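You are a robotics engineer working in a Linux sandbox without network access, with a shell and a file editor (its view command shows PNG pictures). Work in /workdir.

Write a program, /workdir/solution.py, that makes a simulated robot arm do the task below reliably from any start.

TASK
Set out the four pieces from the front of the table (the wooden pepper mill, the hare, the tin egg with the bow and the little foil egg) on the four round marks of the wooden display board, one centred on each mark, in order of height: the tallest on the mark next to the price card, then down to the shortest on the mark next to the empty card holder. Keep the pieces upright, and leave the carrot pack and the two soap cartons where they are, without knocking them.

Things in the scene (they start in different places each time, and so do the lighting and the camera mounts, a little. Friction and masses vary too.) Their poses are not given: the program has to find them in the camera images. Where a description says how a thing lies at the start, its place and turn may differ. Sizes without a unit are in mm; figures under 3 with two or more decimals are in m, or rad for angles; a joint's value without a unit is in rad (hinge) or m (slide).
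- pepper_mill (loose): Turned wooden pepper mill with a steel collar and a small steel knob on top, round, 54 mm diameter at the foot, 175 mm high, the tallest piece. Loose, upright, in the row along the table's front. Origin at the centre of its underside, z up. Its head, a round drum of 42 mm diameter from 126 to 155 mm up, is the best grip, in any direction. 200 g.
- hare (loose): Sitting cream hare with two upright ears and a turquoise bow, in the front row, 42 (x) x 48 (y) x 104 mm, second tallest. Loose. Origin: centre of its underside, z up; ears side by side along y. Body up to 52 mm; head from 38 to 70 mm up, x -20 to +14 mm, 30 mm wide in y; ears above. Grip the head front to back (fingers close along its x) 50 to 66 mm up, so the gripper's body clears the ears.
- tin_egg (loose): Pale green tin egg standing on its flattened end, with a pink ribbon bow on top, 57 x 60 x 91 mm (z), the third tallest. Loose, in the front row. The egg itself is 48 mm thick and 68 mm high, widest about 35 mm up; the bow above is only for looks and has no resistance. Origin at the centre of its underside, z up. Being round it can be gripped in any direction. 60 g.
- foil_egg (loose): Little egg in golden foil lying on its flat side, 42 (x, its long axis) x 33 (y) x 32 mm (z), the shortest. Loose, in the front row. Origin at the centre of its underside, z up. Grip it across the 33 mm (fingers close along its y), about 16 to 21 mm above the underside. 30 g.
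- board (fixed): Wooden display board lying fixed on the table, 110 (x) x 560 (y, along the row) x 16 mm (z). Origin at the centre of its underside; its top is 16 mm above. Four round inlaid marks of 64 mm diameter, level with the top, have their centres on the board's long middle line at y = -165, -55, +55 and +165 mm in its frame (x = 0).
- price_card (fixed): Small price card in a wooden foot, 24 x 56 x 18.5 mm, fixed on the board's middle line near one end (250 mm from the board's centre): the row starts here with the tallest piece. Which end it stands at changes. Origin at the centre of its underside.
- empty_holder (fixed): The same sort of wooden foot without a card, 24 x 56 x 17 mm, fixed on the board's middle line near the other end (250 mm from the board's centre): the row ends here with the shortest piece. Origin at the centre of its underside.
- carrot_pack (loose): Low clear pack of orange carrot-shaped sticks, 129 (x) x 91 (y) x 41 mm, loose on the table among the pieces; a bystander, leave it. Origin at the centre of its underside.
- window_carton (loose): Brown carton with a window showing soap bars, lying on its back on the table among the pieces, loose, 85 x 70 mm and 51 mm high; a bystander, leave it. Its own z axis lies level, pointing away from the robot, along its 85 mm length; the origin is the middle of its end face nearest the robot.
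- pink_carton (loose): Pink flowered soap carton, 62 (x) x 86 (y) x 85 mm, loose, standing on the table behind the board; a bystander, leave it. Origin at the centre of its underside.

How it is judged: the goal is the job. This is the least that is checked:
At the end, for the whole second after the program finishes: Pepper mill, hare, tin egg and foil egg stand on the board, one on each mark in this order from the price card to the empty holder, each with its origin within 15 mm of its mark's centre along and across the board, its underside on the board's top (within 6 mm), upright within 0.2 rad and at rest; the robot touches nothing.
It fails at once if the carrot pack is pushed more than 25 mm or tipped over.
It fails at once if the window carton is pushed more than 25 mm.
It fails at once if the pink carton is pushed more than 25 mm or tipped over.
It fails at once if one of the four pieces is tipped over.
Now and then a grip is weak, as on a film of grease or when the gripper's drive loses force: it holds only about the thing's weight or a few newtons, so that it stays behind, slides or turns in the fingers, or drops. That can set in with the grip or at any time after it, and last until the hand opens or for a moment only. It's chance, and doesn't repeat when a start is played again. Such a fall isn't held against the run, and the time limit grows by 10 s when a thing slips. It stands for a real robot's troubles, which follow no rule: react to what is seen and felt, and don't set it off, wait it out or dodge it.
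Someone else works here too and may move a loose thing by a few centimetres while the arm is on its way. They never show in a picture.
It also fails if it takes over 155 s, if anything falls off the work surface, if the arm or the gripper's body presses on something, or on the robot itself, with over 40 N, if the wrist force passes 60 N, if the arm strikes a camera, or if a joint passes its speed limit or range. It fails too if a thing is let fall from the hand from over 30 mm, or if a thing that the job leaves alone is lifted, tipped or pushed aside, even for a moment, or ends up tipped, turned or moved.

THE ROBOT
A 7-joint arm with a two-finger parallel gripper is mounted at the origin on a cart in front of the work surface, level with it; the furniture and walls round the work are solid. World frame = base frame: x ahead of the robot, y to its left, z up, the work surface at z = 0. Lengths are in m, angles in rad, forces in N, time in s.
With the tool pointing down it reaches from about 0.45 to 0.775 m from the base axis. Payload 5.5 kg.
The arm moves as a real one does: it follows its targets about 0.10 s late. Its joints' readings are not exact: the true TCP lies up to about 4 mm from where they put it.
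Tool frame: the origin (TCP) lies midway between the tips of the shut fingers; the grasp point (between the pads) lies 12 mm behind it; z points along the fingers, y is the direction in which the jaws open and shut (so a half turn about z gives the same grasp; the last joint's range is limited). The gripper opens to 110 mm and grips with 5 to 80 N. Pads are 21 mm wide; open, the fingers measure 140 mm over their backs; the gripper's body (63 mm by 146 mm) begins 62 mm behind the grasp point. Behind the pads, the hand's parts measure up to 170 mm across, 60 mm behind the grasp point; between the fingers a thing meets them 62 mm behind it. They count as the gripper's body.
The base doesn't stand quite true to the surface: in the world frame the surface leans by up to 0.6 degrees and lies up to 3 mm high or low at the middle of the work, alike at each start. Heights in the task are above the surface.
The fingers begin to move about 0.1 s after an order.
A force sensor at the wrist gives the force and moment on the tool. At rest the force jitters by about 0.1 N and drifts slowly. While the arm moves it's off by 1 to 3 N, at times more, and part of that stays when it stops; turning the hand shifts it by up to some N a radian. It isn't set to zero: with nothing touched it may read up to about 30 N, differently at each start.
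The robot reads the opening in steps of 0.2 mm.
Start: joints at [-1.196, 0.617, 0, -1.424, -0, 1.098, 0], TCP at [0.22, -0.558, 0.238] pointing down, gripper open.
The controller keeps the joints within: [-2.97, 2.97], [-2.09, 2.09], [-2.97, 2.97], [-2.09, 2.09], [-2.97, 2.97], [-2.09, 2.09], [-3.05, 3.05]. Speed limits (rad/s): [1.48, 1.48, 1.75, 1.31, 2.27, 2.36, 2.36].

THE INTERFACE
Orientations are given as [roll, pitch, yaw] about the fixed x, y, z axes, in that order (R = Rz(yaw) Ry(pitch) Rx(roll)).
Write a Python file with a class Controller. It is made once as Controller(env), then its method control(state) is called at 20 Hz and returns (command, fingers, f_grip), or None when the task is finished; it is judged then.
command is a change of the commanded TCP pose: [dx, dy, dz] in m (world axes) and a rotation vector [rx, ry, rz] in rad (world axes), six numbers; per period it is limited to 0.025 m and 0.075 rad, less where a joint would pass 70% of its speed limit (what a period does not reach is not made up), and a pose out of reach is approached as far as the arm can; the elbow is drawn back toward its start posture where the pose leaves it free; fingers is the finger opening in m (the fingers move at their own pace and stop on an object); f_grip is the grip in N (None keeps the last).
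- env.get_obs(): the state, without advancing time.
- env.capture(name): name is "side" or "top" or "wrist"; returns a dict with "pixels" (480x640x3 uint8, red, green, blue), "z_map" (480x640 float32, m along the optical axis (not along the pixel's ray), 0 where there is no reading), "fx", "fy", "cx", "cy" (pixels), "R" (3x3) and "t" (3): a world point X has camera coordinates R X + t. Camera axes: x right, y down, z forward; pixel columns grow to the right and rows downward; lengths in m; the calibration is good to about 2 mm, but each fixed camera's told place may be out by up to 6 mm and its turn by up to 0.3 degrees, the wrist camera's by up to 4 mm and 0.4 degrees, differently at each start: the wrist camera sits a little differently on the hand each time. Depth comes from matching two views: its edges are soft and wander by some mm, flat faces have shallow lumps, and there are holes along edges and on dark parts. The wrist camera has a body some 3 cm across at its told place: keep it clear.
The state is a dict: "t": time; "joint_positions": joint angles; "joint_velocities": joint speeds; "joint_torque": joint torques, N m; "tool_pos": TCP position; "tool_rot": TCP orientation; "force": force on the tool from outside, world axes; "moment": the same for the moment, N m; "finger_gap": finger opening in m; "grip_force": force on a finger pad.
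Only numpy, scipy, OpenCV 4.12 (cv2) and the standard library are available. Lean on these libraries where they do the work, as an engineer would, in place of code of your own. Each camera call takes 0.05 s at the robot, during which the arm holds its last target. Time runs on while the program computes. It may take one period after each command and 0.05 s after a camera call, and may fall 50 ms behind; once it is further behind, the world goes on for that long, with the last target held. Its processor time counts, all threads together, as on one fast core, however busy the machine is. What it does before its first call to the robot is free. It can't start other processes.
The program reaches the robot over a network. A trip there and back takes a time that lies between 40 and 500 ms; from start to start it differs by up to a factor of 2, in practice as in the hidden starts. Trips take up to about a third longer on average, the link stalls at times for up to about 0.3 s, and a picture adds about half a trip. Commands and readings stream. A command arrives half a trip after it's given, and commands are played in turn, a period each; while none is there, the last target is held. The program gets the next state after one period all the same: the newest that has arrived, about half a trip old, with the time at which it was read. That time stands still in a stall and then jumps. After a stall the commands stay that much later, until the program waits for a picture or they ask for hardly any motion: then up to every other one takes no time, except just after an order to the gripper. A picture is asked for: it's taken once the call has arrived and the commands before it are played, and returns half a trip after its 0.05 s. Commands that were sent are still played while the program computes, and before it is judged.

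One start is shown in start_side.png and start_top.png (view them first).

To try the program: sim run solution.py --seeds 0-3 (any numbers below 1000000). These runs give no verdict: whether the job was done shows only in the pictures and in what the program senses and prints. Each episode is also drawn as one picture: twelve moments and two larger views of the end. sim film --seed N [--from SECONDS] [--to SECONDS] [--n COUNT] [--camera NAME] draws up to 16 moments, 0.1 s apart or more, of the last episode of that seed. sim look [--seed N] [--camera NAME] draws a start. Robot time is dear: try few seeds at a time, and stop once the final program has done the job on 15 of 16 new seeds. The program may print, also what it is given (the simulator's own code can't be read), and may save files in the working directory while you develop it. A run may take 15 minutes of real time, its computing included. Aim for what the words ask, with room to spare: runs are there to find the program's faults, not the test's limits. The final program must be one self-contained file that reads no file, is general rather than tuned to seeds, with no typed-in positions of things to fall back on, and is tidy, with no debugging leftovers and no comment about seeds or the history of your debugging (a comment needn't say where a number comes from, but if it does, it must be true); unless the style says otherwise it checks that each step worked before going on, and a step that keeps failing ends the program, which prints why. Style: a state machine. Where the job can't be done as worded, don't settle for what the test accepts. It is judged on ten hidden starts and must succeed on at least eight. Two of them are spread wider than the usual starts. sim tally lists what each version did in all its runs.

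View /workdir/start_side.png

View /workdir/start_top.png

```bash
cd /workdir; ls -la; sim --help; sim run --help; sim look --help; sim film --help; nproc; python3 -V
```

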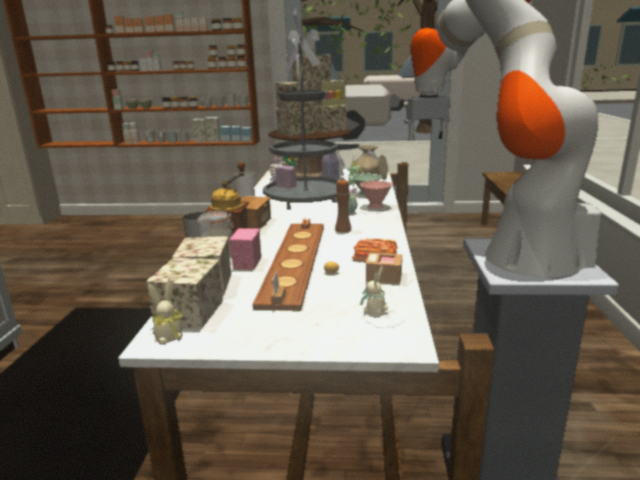

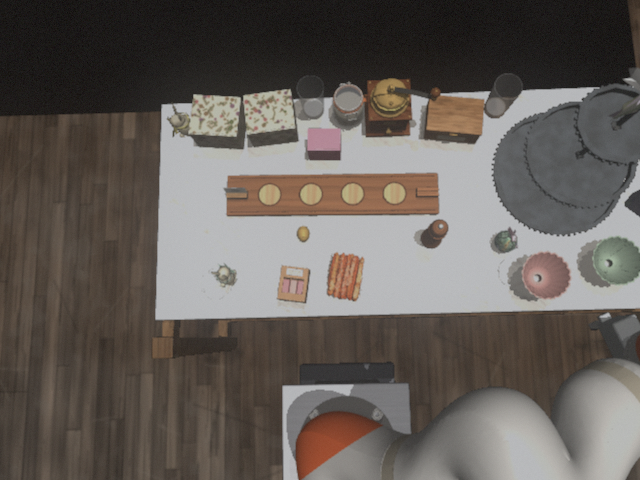

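```text
total 892
drwxr-xr-x  3 agent agent   4096 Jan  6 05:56 .
drwxr-xr-x 23 root  root    4096 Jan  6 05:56 ..
drwxr-xr-x  2 agent agent   4096 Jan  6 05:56 pics
-rw-r--r--  1 agent agent 460975 Jan  1  1970 start_side.png
-rw-r--r--  1 agent agent 435763 Jan  1  1970 start_top.png
usage: sim [-h] {run,look,film,tally} ...

positional arguments:
  {run,look,film,tally}

options:
  -h, --help            show this help message and exit
usage: sim run [-h] [--seeds SEEDS] [--film] program

positional arguments:
  program

options:
  -h, --help     show this help message and exit
  --seeds SEEDS
  --film
usage: sim look [-h] [--seed SEED] [--camera CAMERA]

options:
  -h, --help       show this help message and exit
  --seed SEED
  --camera CAMERA
usage: sim film [-h] [--seed SEED] [--from START] [--to STOP] [--n N]
                [--camera CAMERA]

options:
  -h, --help       show this help message and exit
  --seed SEED
  --from START
  --to STOP
  --n N
  --camera CAMERA
4
Python 3.13.15
```

```bash
cd /workdir; for s in 0 1 2 3 4 5; do sim look --seed $s --camera top; done; sim look --seed 0 --camera wrist; sim look --seed 0; ls -la pics; sim tally; python3 -c "import matplotlib; print(matplotlib.__version__)"; python3 -c "import cv2,scipy,numpy; print(cv2.__version__,scipy.__version__,numpy.__version__)"
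```

```text
picture: /workdir/pics/look_1.png
picture: /workdir/pics/look_2.png
picture: /workdir/pics/look_3.png
picture: /workdir/pics/look_4.png
picture: /workdir/pics/look_5.png
picture: /workdir/pics/look_6.png
picture: /workdir/pics/look_7.png
picture: /workdir/pics/look_8.png
total 3364
drwxr-xr-x 2 agent agent   4096 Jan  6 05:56 .
drwxr-xr-x 3 agent agent   4096 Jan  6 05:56 ..
-rw-r--r-- 1 agent agent 444657 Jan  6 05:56 look_1.png
-rw-r--r-- 1 agent agent 443250 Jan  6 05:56 look_2.png
-rw-r--r-- 1 agent agent 441270 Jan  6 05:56 look_3.png
-rw-r--r-- 1 agent agent 437462 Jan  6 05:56 look_4.png
-rw-r--r-- 1 agent agent 437699 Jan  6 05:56 look_5.png
-rw-r--r-- 1 agent agent 440992 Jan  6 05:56 look_6.png
-rw-r--r-- 1 agent agent 318938 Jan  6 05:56 look_7.png
-rw-r--r-- 1 agent agent 461892 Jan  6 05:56 look_8.png
no runs yet
4.12.0 1.16.1 2.3.5
Traceback (most recent call last):
  File "<string>", line 1, in <module>
    import matplotlib; print(matplotlib.__version__)
    ^^^^^^^^^^^^^^^^^
ModuleNotFoundError: No module named 'matplotlib'
```

```bash
cd /workdir; python3 -c "
import cv2,numpy as np
im=[cv2.imread(f'pics/look_{i}.png') for i in range(1,9)]
print([i.shape for i in im])
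cv2.imwrite('m.png',np.vstack([np.hstack([x[30:370] for x in im[i:i+2]]) for i in (0,2,4)]))
"
```

View /workdir/m.png

View /workdir/pics/look_7.png

```text
[(480, 640, 3), (480, 640, 3), (480, 640, 3), (480, 640, 3), (480, 640, 3), (480, 640, 3), (480, 640, 3), (480, 640, 3)]
```

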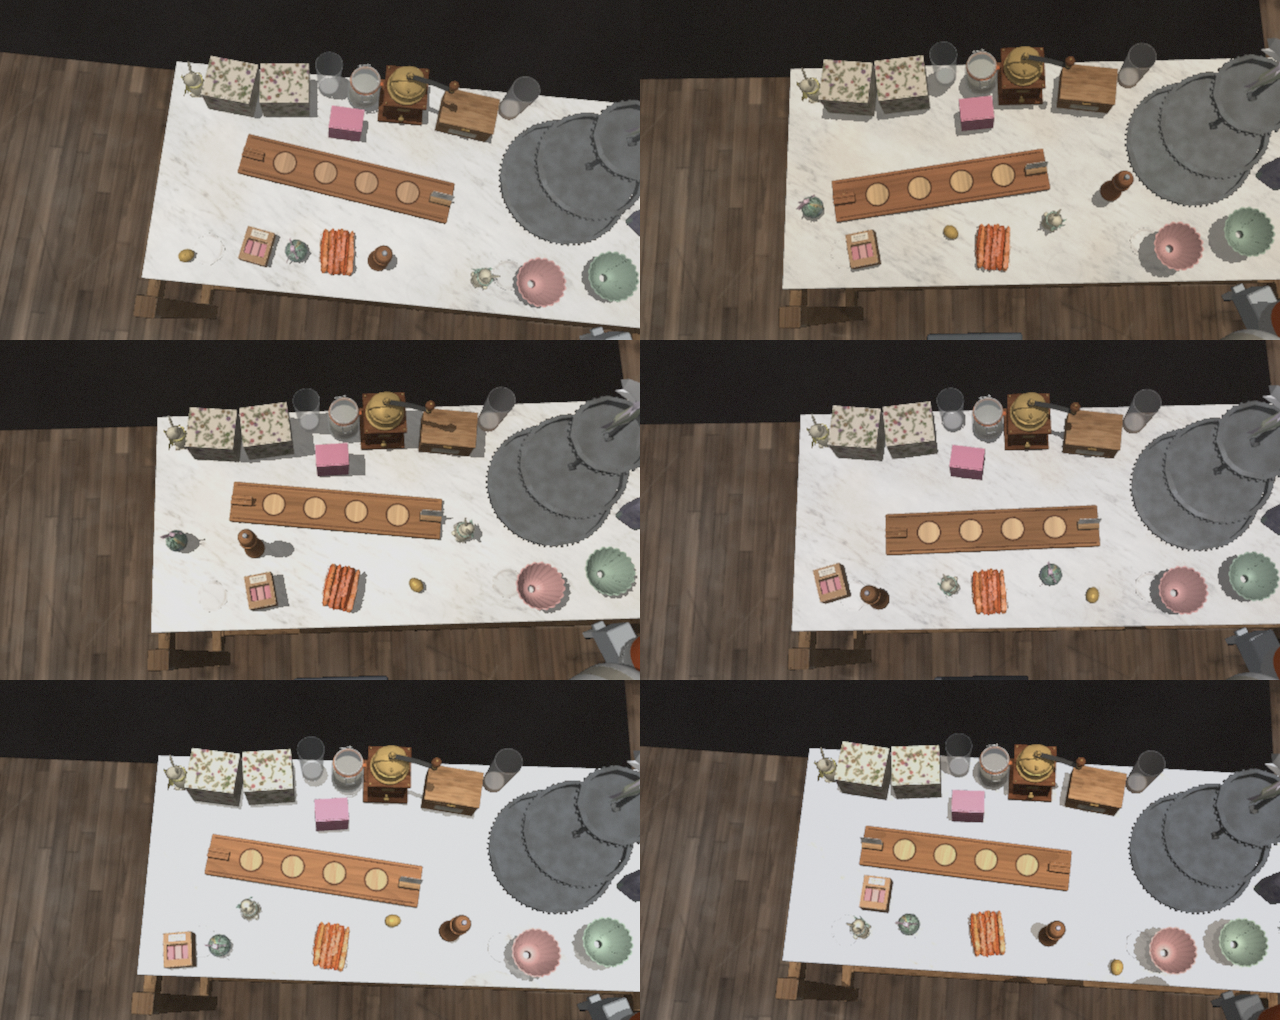

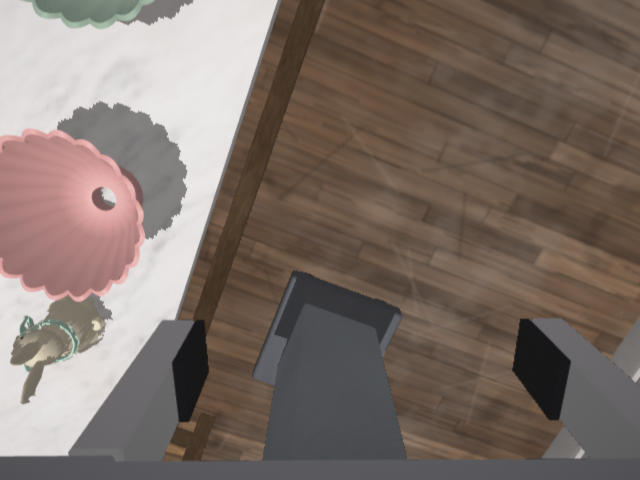

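```bash
cd /workdir; mkdir -p data dev; cat > dev/grab.py <<'E'
import numpy as np, pickle, time
class Controller:
    def __init__(s, env):
        s.env=env; s.n=0; s.d={}
    def control(s, st):
        s.n+=1
        print(s.n, st['t'])
        if s.n==1:
            print(st)
            for c in ('top','side','wrist'):
                s.d[c]=s.env.capture(c); print(c, s.env.get_obs()['t'], {k:v for k,v in s.d[c].items() if k not in('pixels','z_map')})
            s.d['top2']=s.env.capture('top')
            s.d['st']=st
            pickle.dump(s.d,open('/workdir/data/g_%d.pkl'%(int(abs(st['force'][0])*1e4)),'wb'))
        if s.n>6: return None
        return np.zeros(6),0.11,None
E
sim run dev/grab.py --seeds 0-1; ls data
```

```text
seed 0: ran (2.66 s)
  peaks (forces smoothed over 0.04 s; joint_speed as a share of its limit): {'wrist_N': 0.03, 'joint_speed': 0.0}
  printed:
    1 0.0
    {'t': 0.0, 'joint_positions': array([-1.19600565e+00,  6.17297068e-01,  1.08629933e-05, -1.42439754e+00,
            2.45029405e-10,  1.09828460e+00,  1.06109982e-05]), 'joint_velocities': array([-0.00138365, -0.00053477, -0.00130639,  0.00020363,  0.00054511,
            0.00189209,  0.00010918]), 'joint_torque': array([ 5.03961192e-01, -6.02372899e+01, -2.01193463e-01,  2.46521329e+01,
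           -6.04294565e-01,  1.06636072e-02,  1.06381273e-02]), 'tool_pos': array([ 0.21966395, -0.55837792,  0.23751289]), 'tool_rot': array([3.14158635e+00, 1.61344200e-03, 1.94558524e+00]), 'force': array([  9.21438913,  17.79400918, -29.81031984]), 'moment': array([ 0.63428233, -0.59976837, -0.16323249]), 'grip_force': 0.0, 'finger_gap': 0.11058000000000001}
    top 0.1917 {'fx': 585.07080515656, 'fy': 585.07080515656, 'cx': 322.99953627704014, 'cy': 229.0062744263515, 'R': array([[ 0.09532945, -0.99541711,  0.00755479],
           [-0.9759032 , -0.09495169, -0.1964615 ],
           [ 0.19627848,  0.01135582, -0.98048243]]), 't': array([-0.00715671,  0.5642533 ,  1.42252218])}
    side 0.425 {'fx': 492.1287366876843, 'fy': 492.1287366876843, 'cx': 324.8334183875298, 'cy': 241.6017620518313, 'R': array([[-0.99779308, -0.06610367, -0.00626764],
           [-0.01590276,  0.32954822, -0.94400481],
           [ 0.06446767, -0.94182179, -0.32987216]]), 't': array([0.54543798, 0.04958998, 1.33317545])}
    wrist 0.675 {'fx': 435.42758505867675, 'fy': 435.42758505867675, 'cx': 317.5202705092253, 'cy': 244.95534162303855, 'R': array([[-9.30882091e-01, -3.65319653e-01,  2.90141839e-04],
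           [-3.47505847e-01,  8.85734617e-01,  3.07756195e-01],
           [-1.12686375e-01,  2.86383904e-01, -9.51465207e-01]]), 't': array([0.01298684, 0.53046841, 0.56520345])}
    2 0.975
    3 1.025
    4 1.0667
    5 1.1167
    6 1.175
    7 1.2167
seed 1: ran (2.75 s)
  peaks (forces smoothed over 0.04 s; joint_speed as a share of its limit): {'wrist_N': 0.03, 'joint_speed': 0.0}
  printed:
    1 0.0
    {'t': 0.0, 'joint_positions': array([-1.19599888e+00,  6.17303271e-01,  1.42345143e-06, -1.42440428e+00,
            1.91231722e-06,  1.09830251e+00, -2.76781507e-06]), 'joint_velocities': array([-1.18832176e-03, -3.86963382e-05,  1.24211270e-03,  1.35921032e-03,
            7.12781436e-04,  8.78158147e-04,  4.91872080e-04]), 'joint_torque': array([ 5.05519342e-01, -6.02256958e+01, -1.95619749e-01,  2.46659344e+01,
           -5.93966674e-01,  1.51165598e-02,  1.04565946e-02]), 'tool_pos': array([ 0.21965997, -0.55836984,  0.23750675]), 'tool_rot': array([3.14159013e+00, 1.58259780e-03, 1.94559683e+00]), 'force': array([  2.6730168 , -16.90369066,  -7.68537909]), 'moment': array([-0.21217631, -0.02976139, -0.01941071]), 'grip_force': 0.0, 'finger_gap': 0.11058000000000001}
    top 0.2 {'fx': 585.07080515656, 'fy': 585.07080515656, 'cx': 322.99953627704014, 'cy': 229.0062744263515, 'R': array([[-0.01912851, -0.99975507, -0.01113084],
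           [-0.98440281,  0.02077978, -0.17469775],
           [ 0.17488625,  0.00761552, -0.98455919]]), 't': array([0.04148215, 0.52949625, 1.43038459])}
    side 0.475 {'fx': 492.1287366876843, 'fy': 492.1287366876843, 'cx': 324.8334183875298, 'cy': 241.6017620518313, 'R': array([[-0.99874698, -0.05003344, -0.0010649 ],
           [-0.01645175,  0.3483507 , -0.93721989],
           [ 0.04726329, -0.93602801, -0.34873735]]), 't': array([0.54082073, 0.04263887, 1.35496052])}
    wrist 0.7333 {'fx': 435.42758505867675, 'fy': 435.42758505867675, 'cx': 317.5202705092253, 'cy': 244.95534162303855, 'R': array([[-9.30882038e-01, -3.65319786e-01,  2.90176812e-04],
           [-3.47505991e-01,  8.85734639e-01,  3.07755967e-01],
           [-1.12686364e-01,  2.86383664e-01, -9.51465281e-01]]), 't': array([0.01298953, 0.53047046, 0.56519694])}
    2 1.0417
    3 1.0917
    4 1.15
    5 1.2
    6 1.2417
    7 1.3
seed 0 drawn, picture: /workdir/pics/film_2_0.png
seed 1 drawn, picture: /workdir/pics/film_2_1.png
2 run
g_26730.pkl
g_92143.pkl
```

```bash
cd /workdir; cat > dev/u.py <<'E'
import numpy as np, cv2, pickle
from scipy.spatial.transform import Rotation as Ro
def cloud(c):
    v,u=np.mgrid[:480,:640]; z=c['z_map']
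    P=np.stack([(u-c['cx'])/c['fx']*z,(v-c['cy'])/c['fy']*z,z],-1)
    return (P-c['t'])@c['R'], z>0
def hcol(h,ok,lo=-.02,hi=.2):
    im=cv2.applyColorMap(np.clip((h-lo)/(hi-lo)*255,0,255).astype(np.uint8),cv2.COLORMAP_TURBO); im[~ok]=0; return im
E
cd dev; python3 -c "
from u import *
d=pickle.load(open('../data/g_92143.pkl','rb'))
rows=[]
for n in ('top','side','wrist'):
    c=d[n]; P,ok=cloud(c); print(n,-c['R'].T@c['t'])
    rows.append(np.hstack([c['pixels'][...,::-1],hcol(P[...,2],ok)]))
cv2.imwrite('../m.png',np.vstack(rows))
st=d['st']; Rt=Ro.from_euler('xyz',st['tool_rot']).as_matrix(); c=d['wrist']
print(Rt.T@(-c['R'].T@c['t']-st['tool_pos']), Rt.T@c['R'].T)
c=d['top'];P,ok=cloud(c)
im=np.vstack([c['pixels'][70:370,120:640,::-1],hcol(P[...,2],ok,-.01,.11)[70:370,120:640]])
cv2.imwrite('../m2.png',cv2.resize(im,None,fx=2.4,fy=2.4,interpolation=cv2.INTER_NEAREST))
print(np.std((d['top2']['z_map']-c['z_map'])[200:230,170:230]), np.std(P[200:230,170:230,2]))
for uv in [(143,277),(177,62),(540,283),(612,276),(565,180),(600,130),(345,122),(230,85),(405,90),(468,112),(520,95)]: print(uv,P[uv[1],uv[0]])
"
```

View /workdir/m.png

View /workdir/m2.png

```text
top [0.27212835 0.03029899 1.50566612]
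side [0.45907615 1.27532685 0.49000925]
wrist [ 0.26012081 -0.62697506  0.37451271]
[-0.07886669  0.01253764 -0.13687268] [[ 8.12263418e-04  9.50967075e-01  3.09291063e-01]
 [-9.99999626e-01  8.64529925e-04 -3.19323178e-05]
 [-2.97757963e-04 -3.09290921e-01  9.50967422e-01]]
0.14942688 0.09987708401757156
(143, 277) [ 0.45365318  0.6774912  -0.58107213]
(177, 62) [ 1.41516067  0.75722887 -0.84165566]
(540, 283) [ 0.48253087 -0.51453509  0.02572319]
(612, 276) [ 0.52117908 -0.70631837  0.00737195]
(565, 180) [ 0.70070127 -0.49948523  0.20841076]
(600, 130) [0.27212835 0.03029899 1.50566612]
(345, 122) [0.8626353  0.01670685 0.03191124]
(230, 85) [ 1.32032197  0.51033144 -0.81628966]
(405, 90) [ 1.38199801 -0.23515581 -0.83911295]
(468, 112) [ 1.30635751 -0.5087859  -0.83482647]
(520, 95) [ 1.40067599 -0.72405923 -0.82419935]
```

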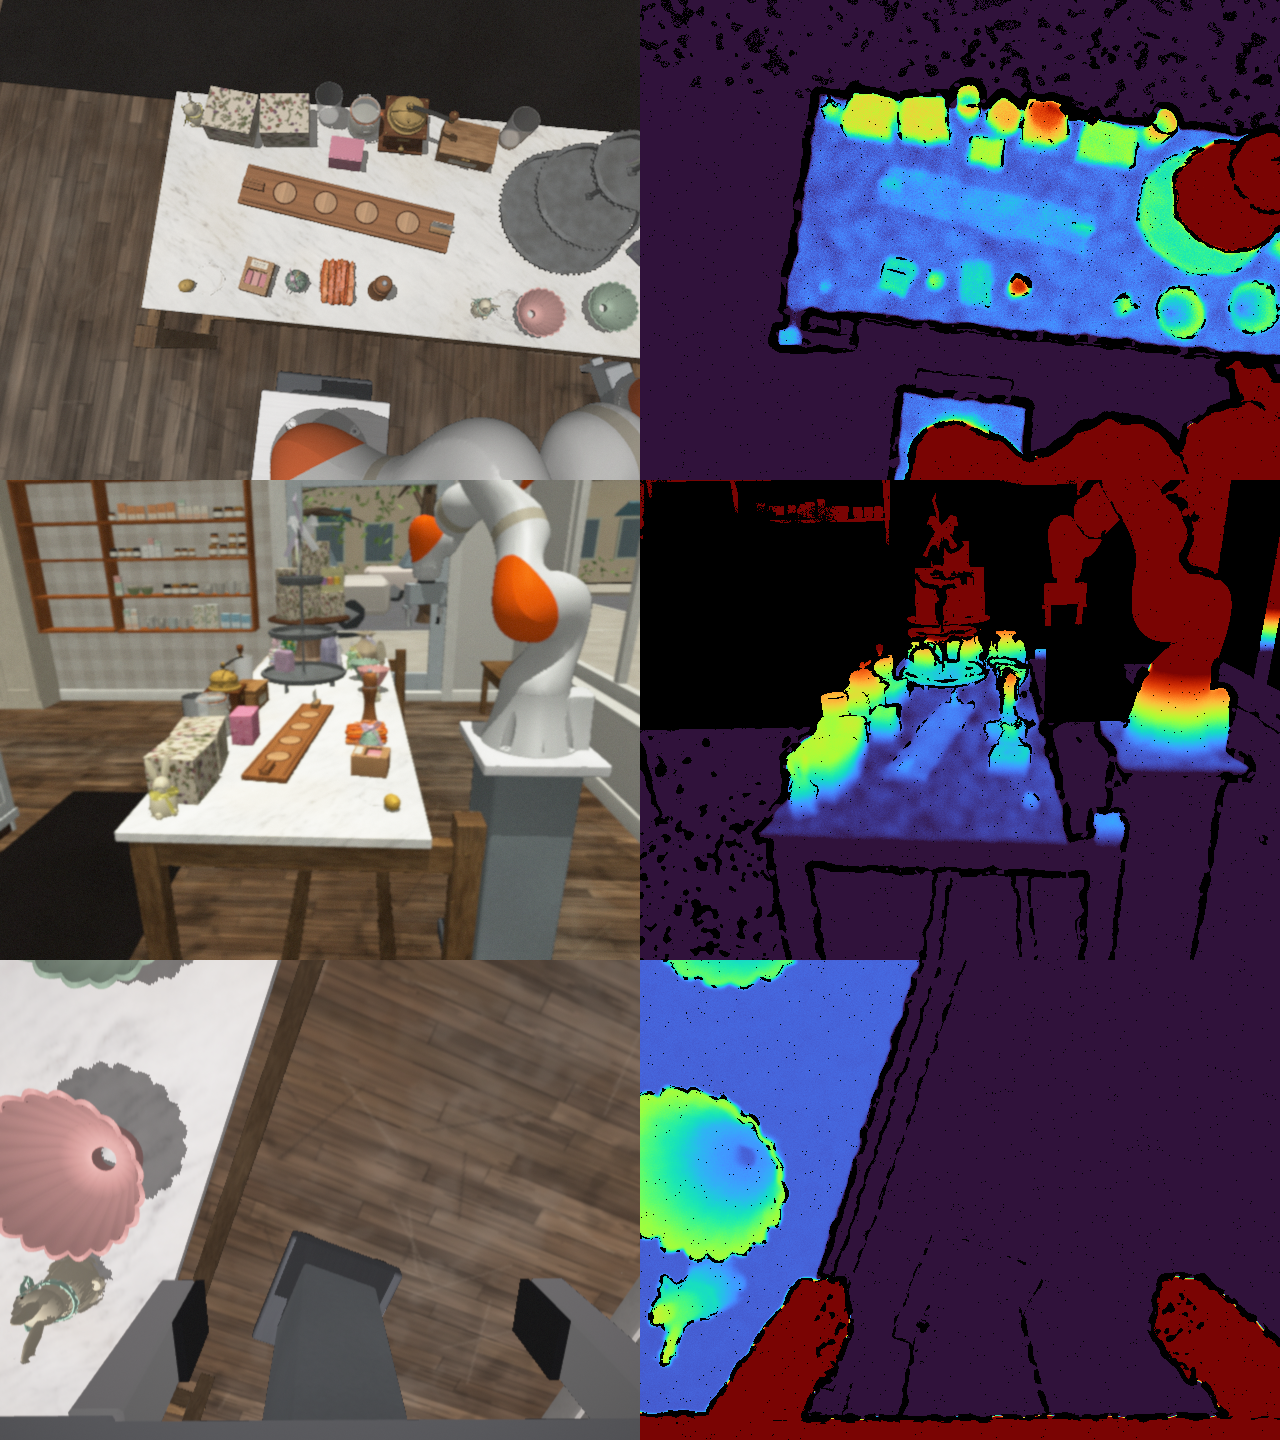

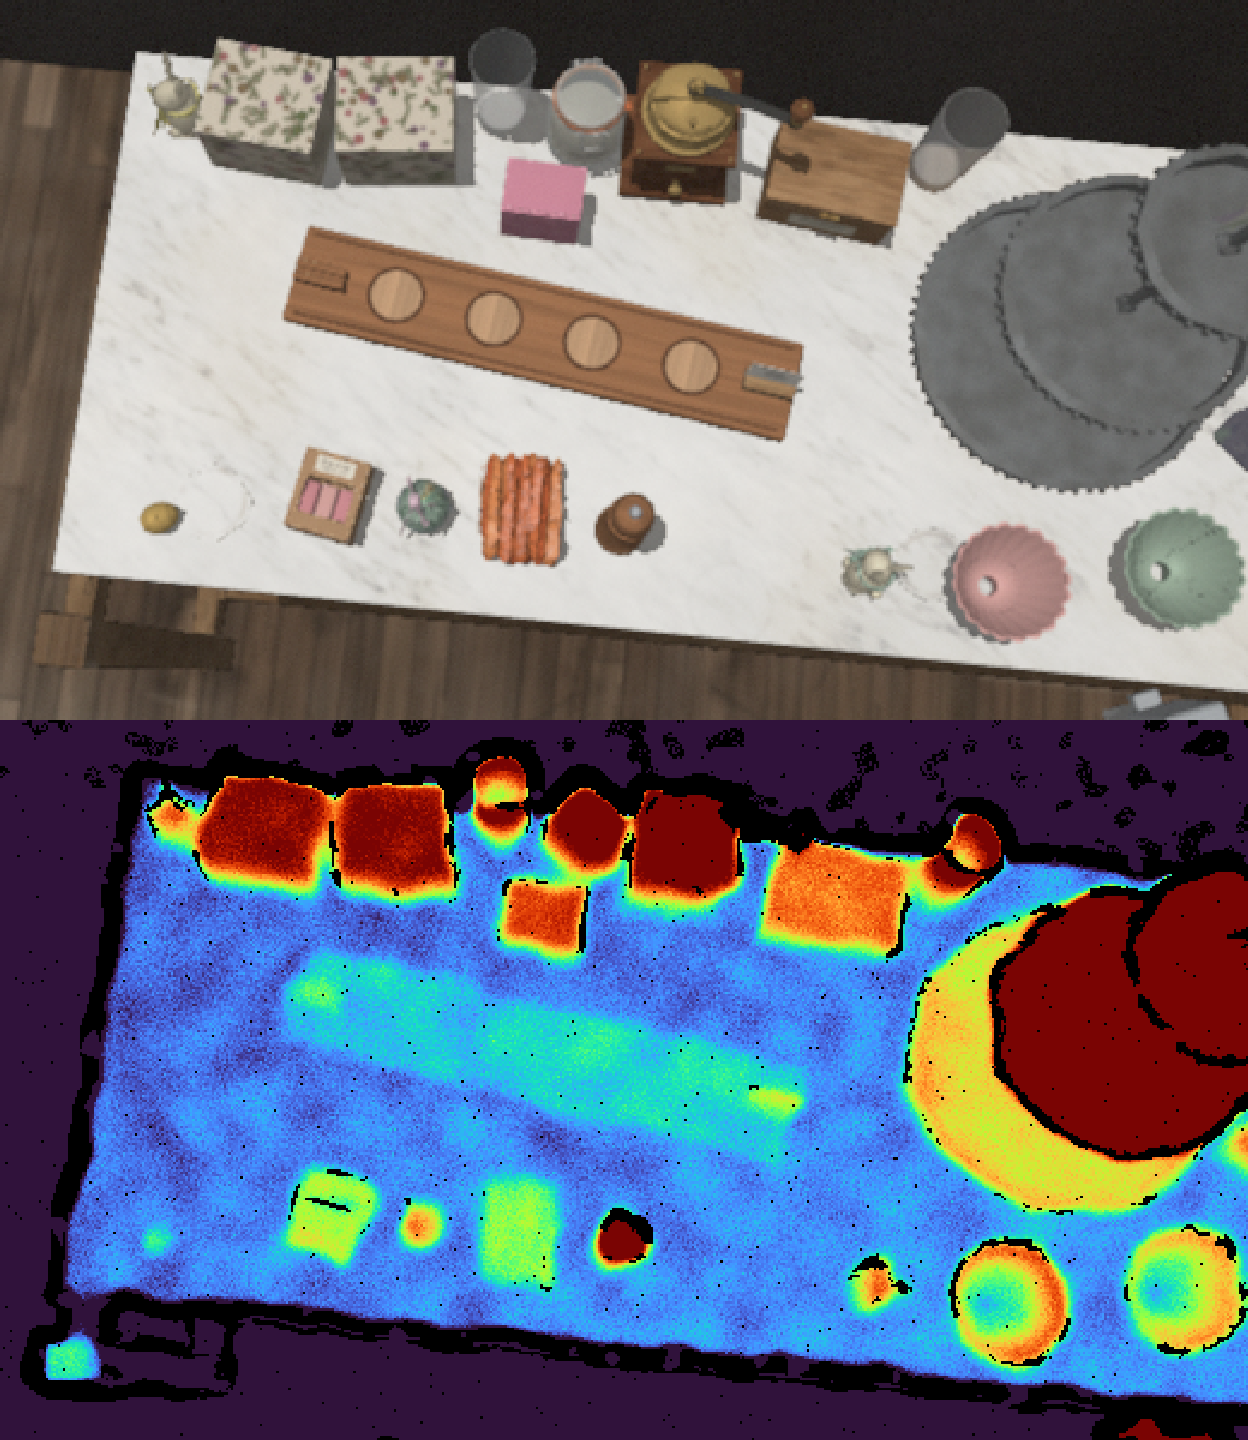

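```bash
cd /workdir/dev; python3 -c "
from u import *
out=[]
for f in ('g_92143','g_26730'):
    d=pickle.load(open(f'../data/{f}.pkl','rb'))
    st=d['st']; Rt=Ro.from_euler('xyz',st['tool_rot']).as_matrix(); c=d['wrist']
    P,ok=cloud(c); T=(P-st['tool_pos'])@Rt
    m=ok&(c['z_map']<.2); Q=T[m]; col=c['pixels'][m][:,::-1]
    print(c['z_map'][ok].min())
    ims=[]
    for a,b in ((1,2),(1,0),(0,2)):
        im=np.full((500,600,3),255,np.uint8)
        for k in range(-100,101,10):
            cv2.line(im,(300+3*k,0),(300+3*k,500),(200,200,255) if k else (0,0,255)); cv2.line(im,(0,350+3*k),(600,350+3*k),(200,200,255) if k else (0,0,255))
        u=(300+Q[:,a]*3000).astype(int).clip(0,599); v=(350+Q[:,b]*3000).astype(int).clip(0,499)
        im[v,u]=col; ims.append(im)
    out.append(np.hstack(ims))
cv2.imwrite('../m.png',np.vstack(out))
im=cv2.imread('../start_side.png')[0:160,380:500]; cv2.imwrite('../m2.png',cv2.resize(im,None,fx=5,fy=5,interpolation=cv2.INTER_CUBIC))
"
```

View /workdir/m.png

View /workdir/m2.png

```text
0.06777424
0.066737
```

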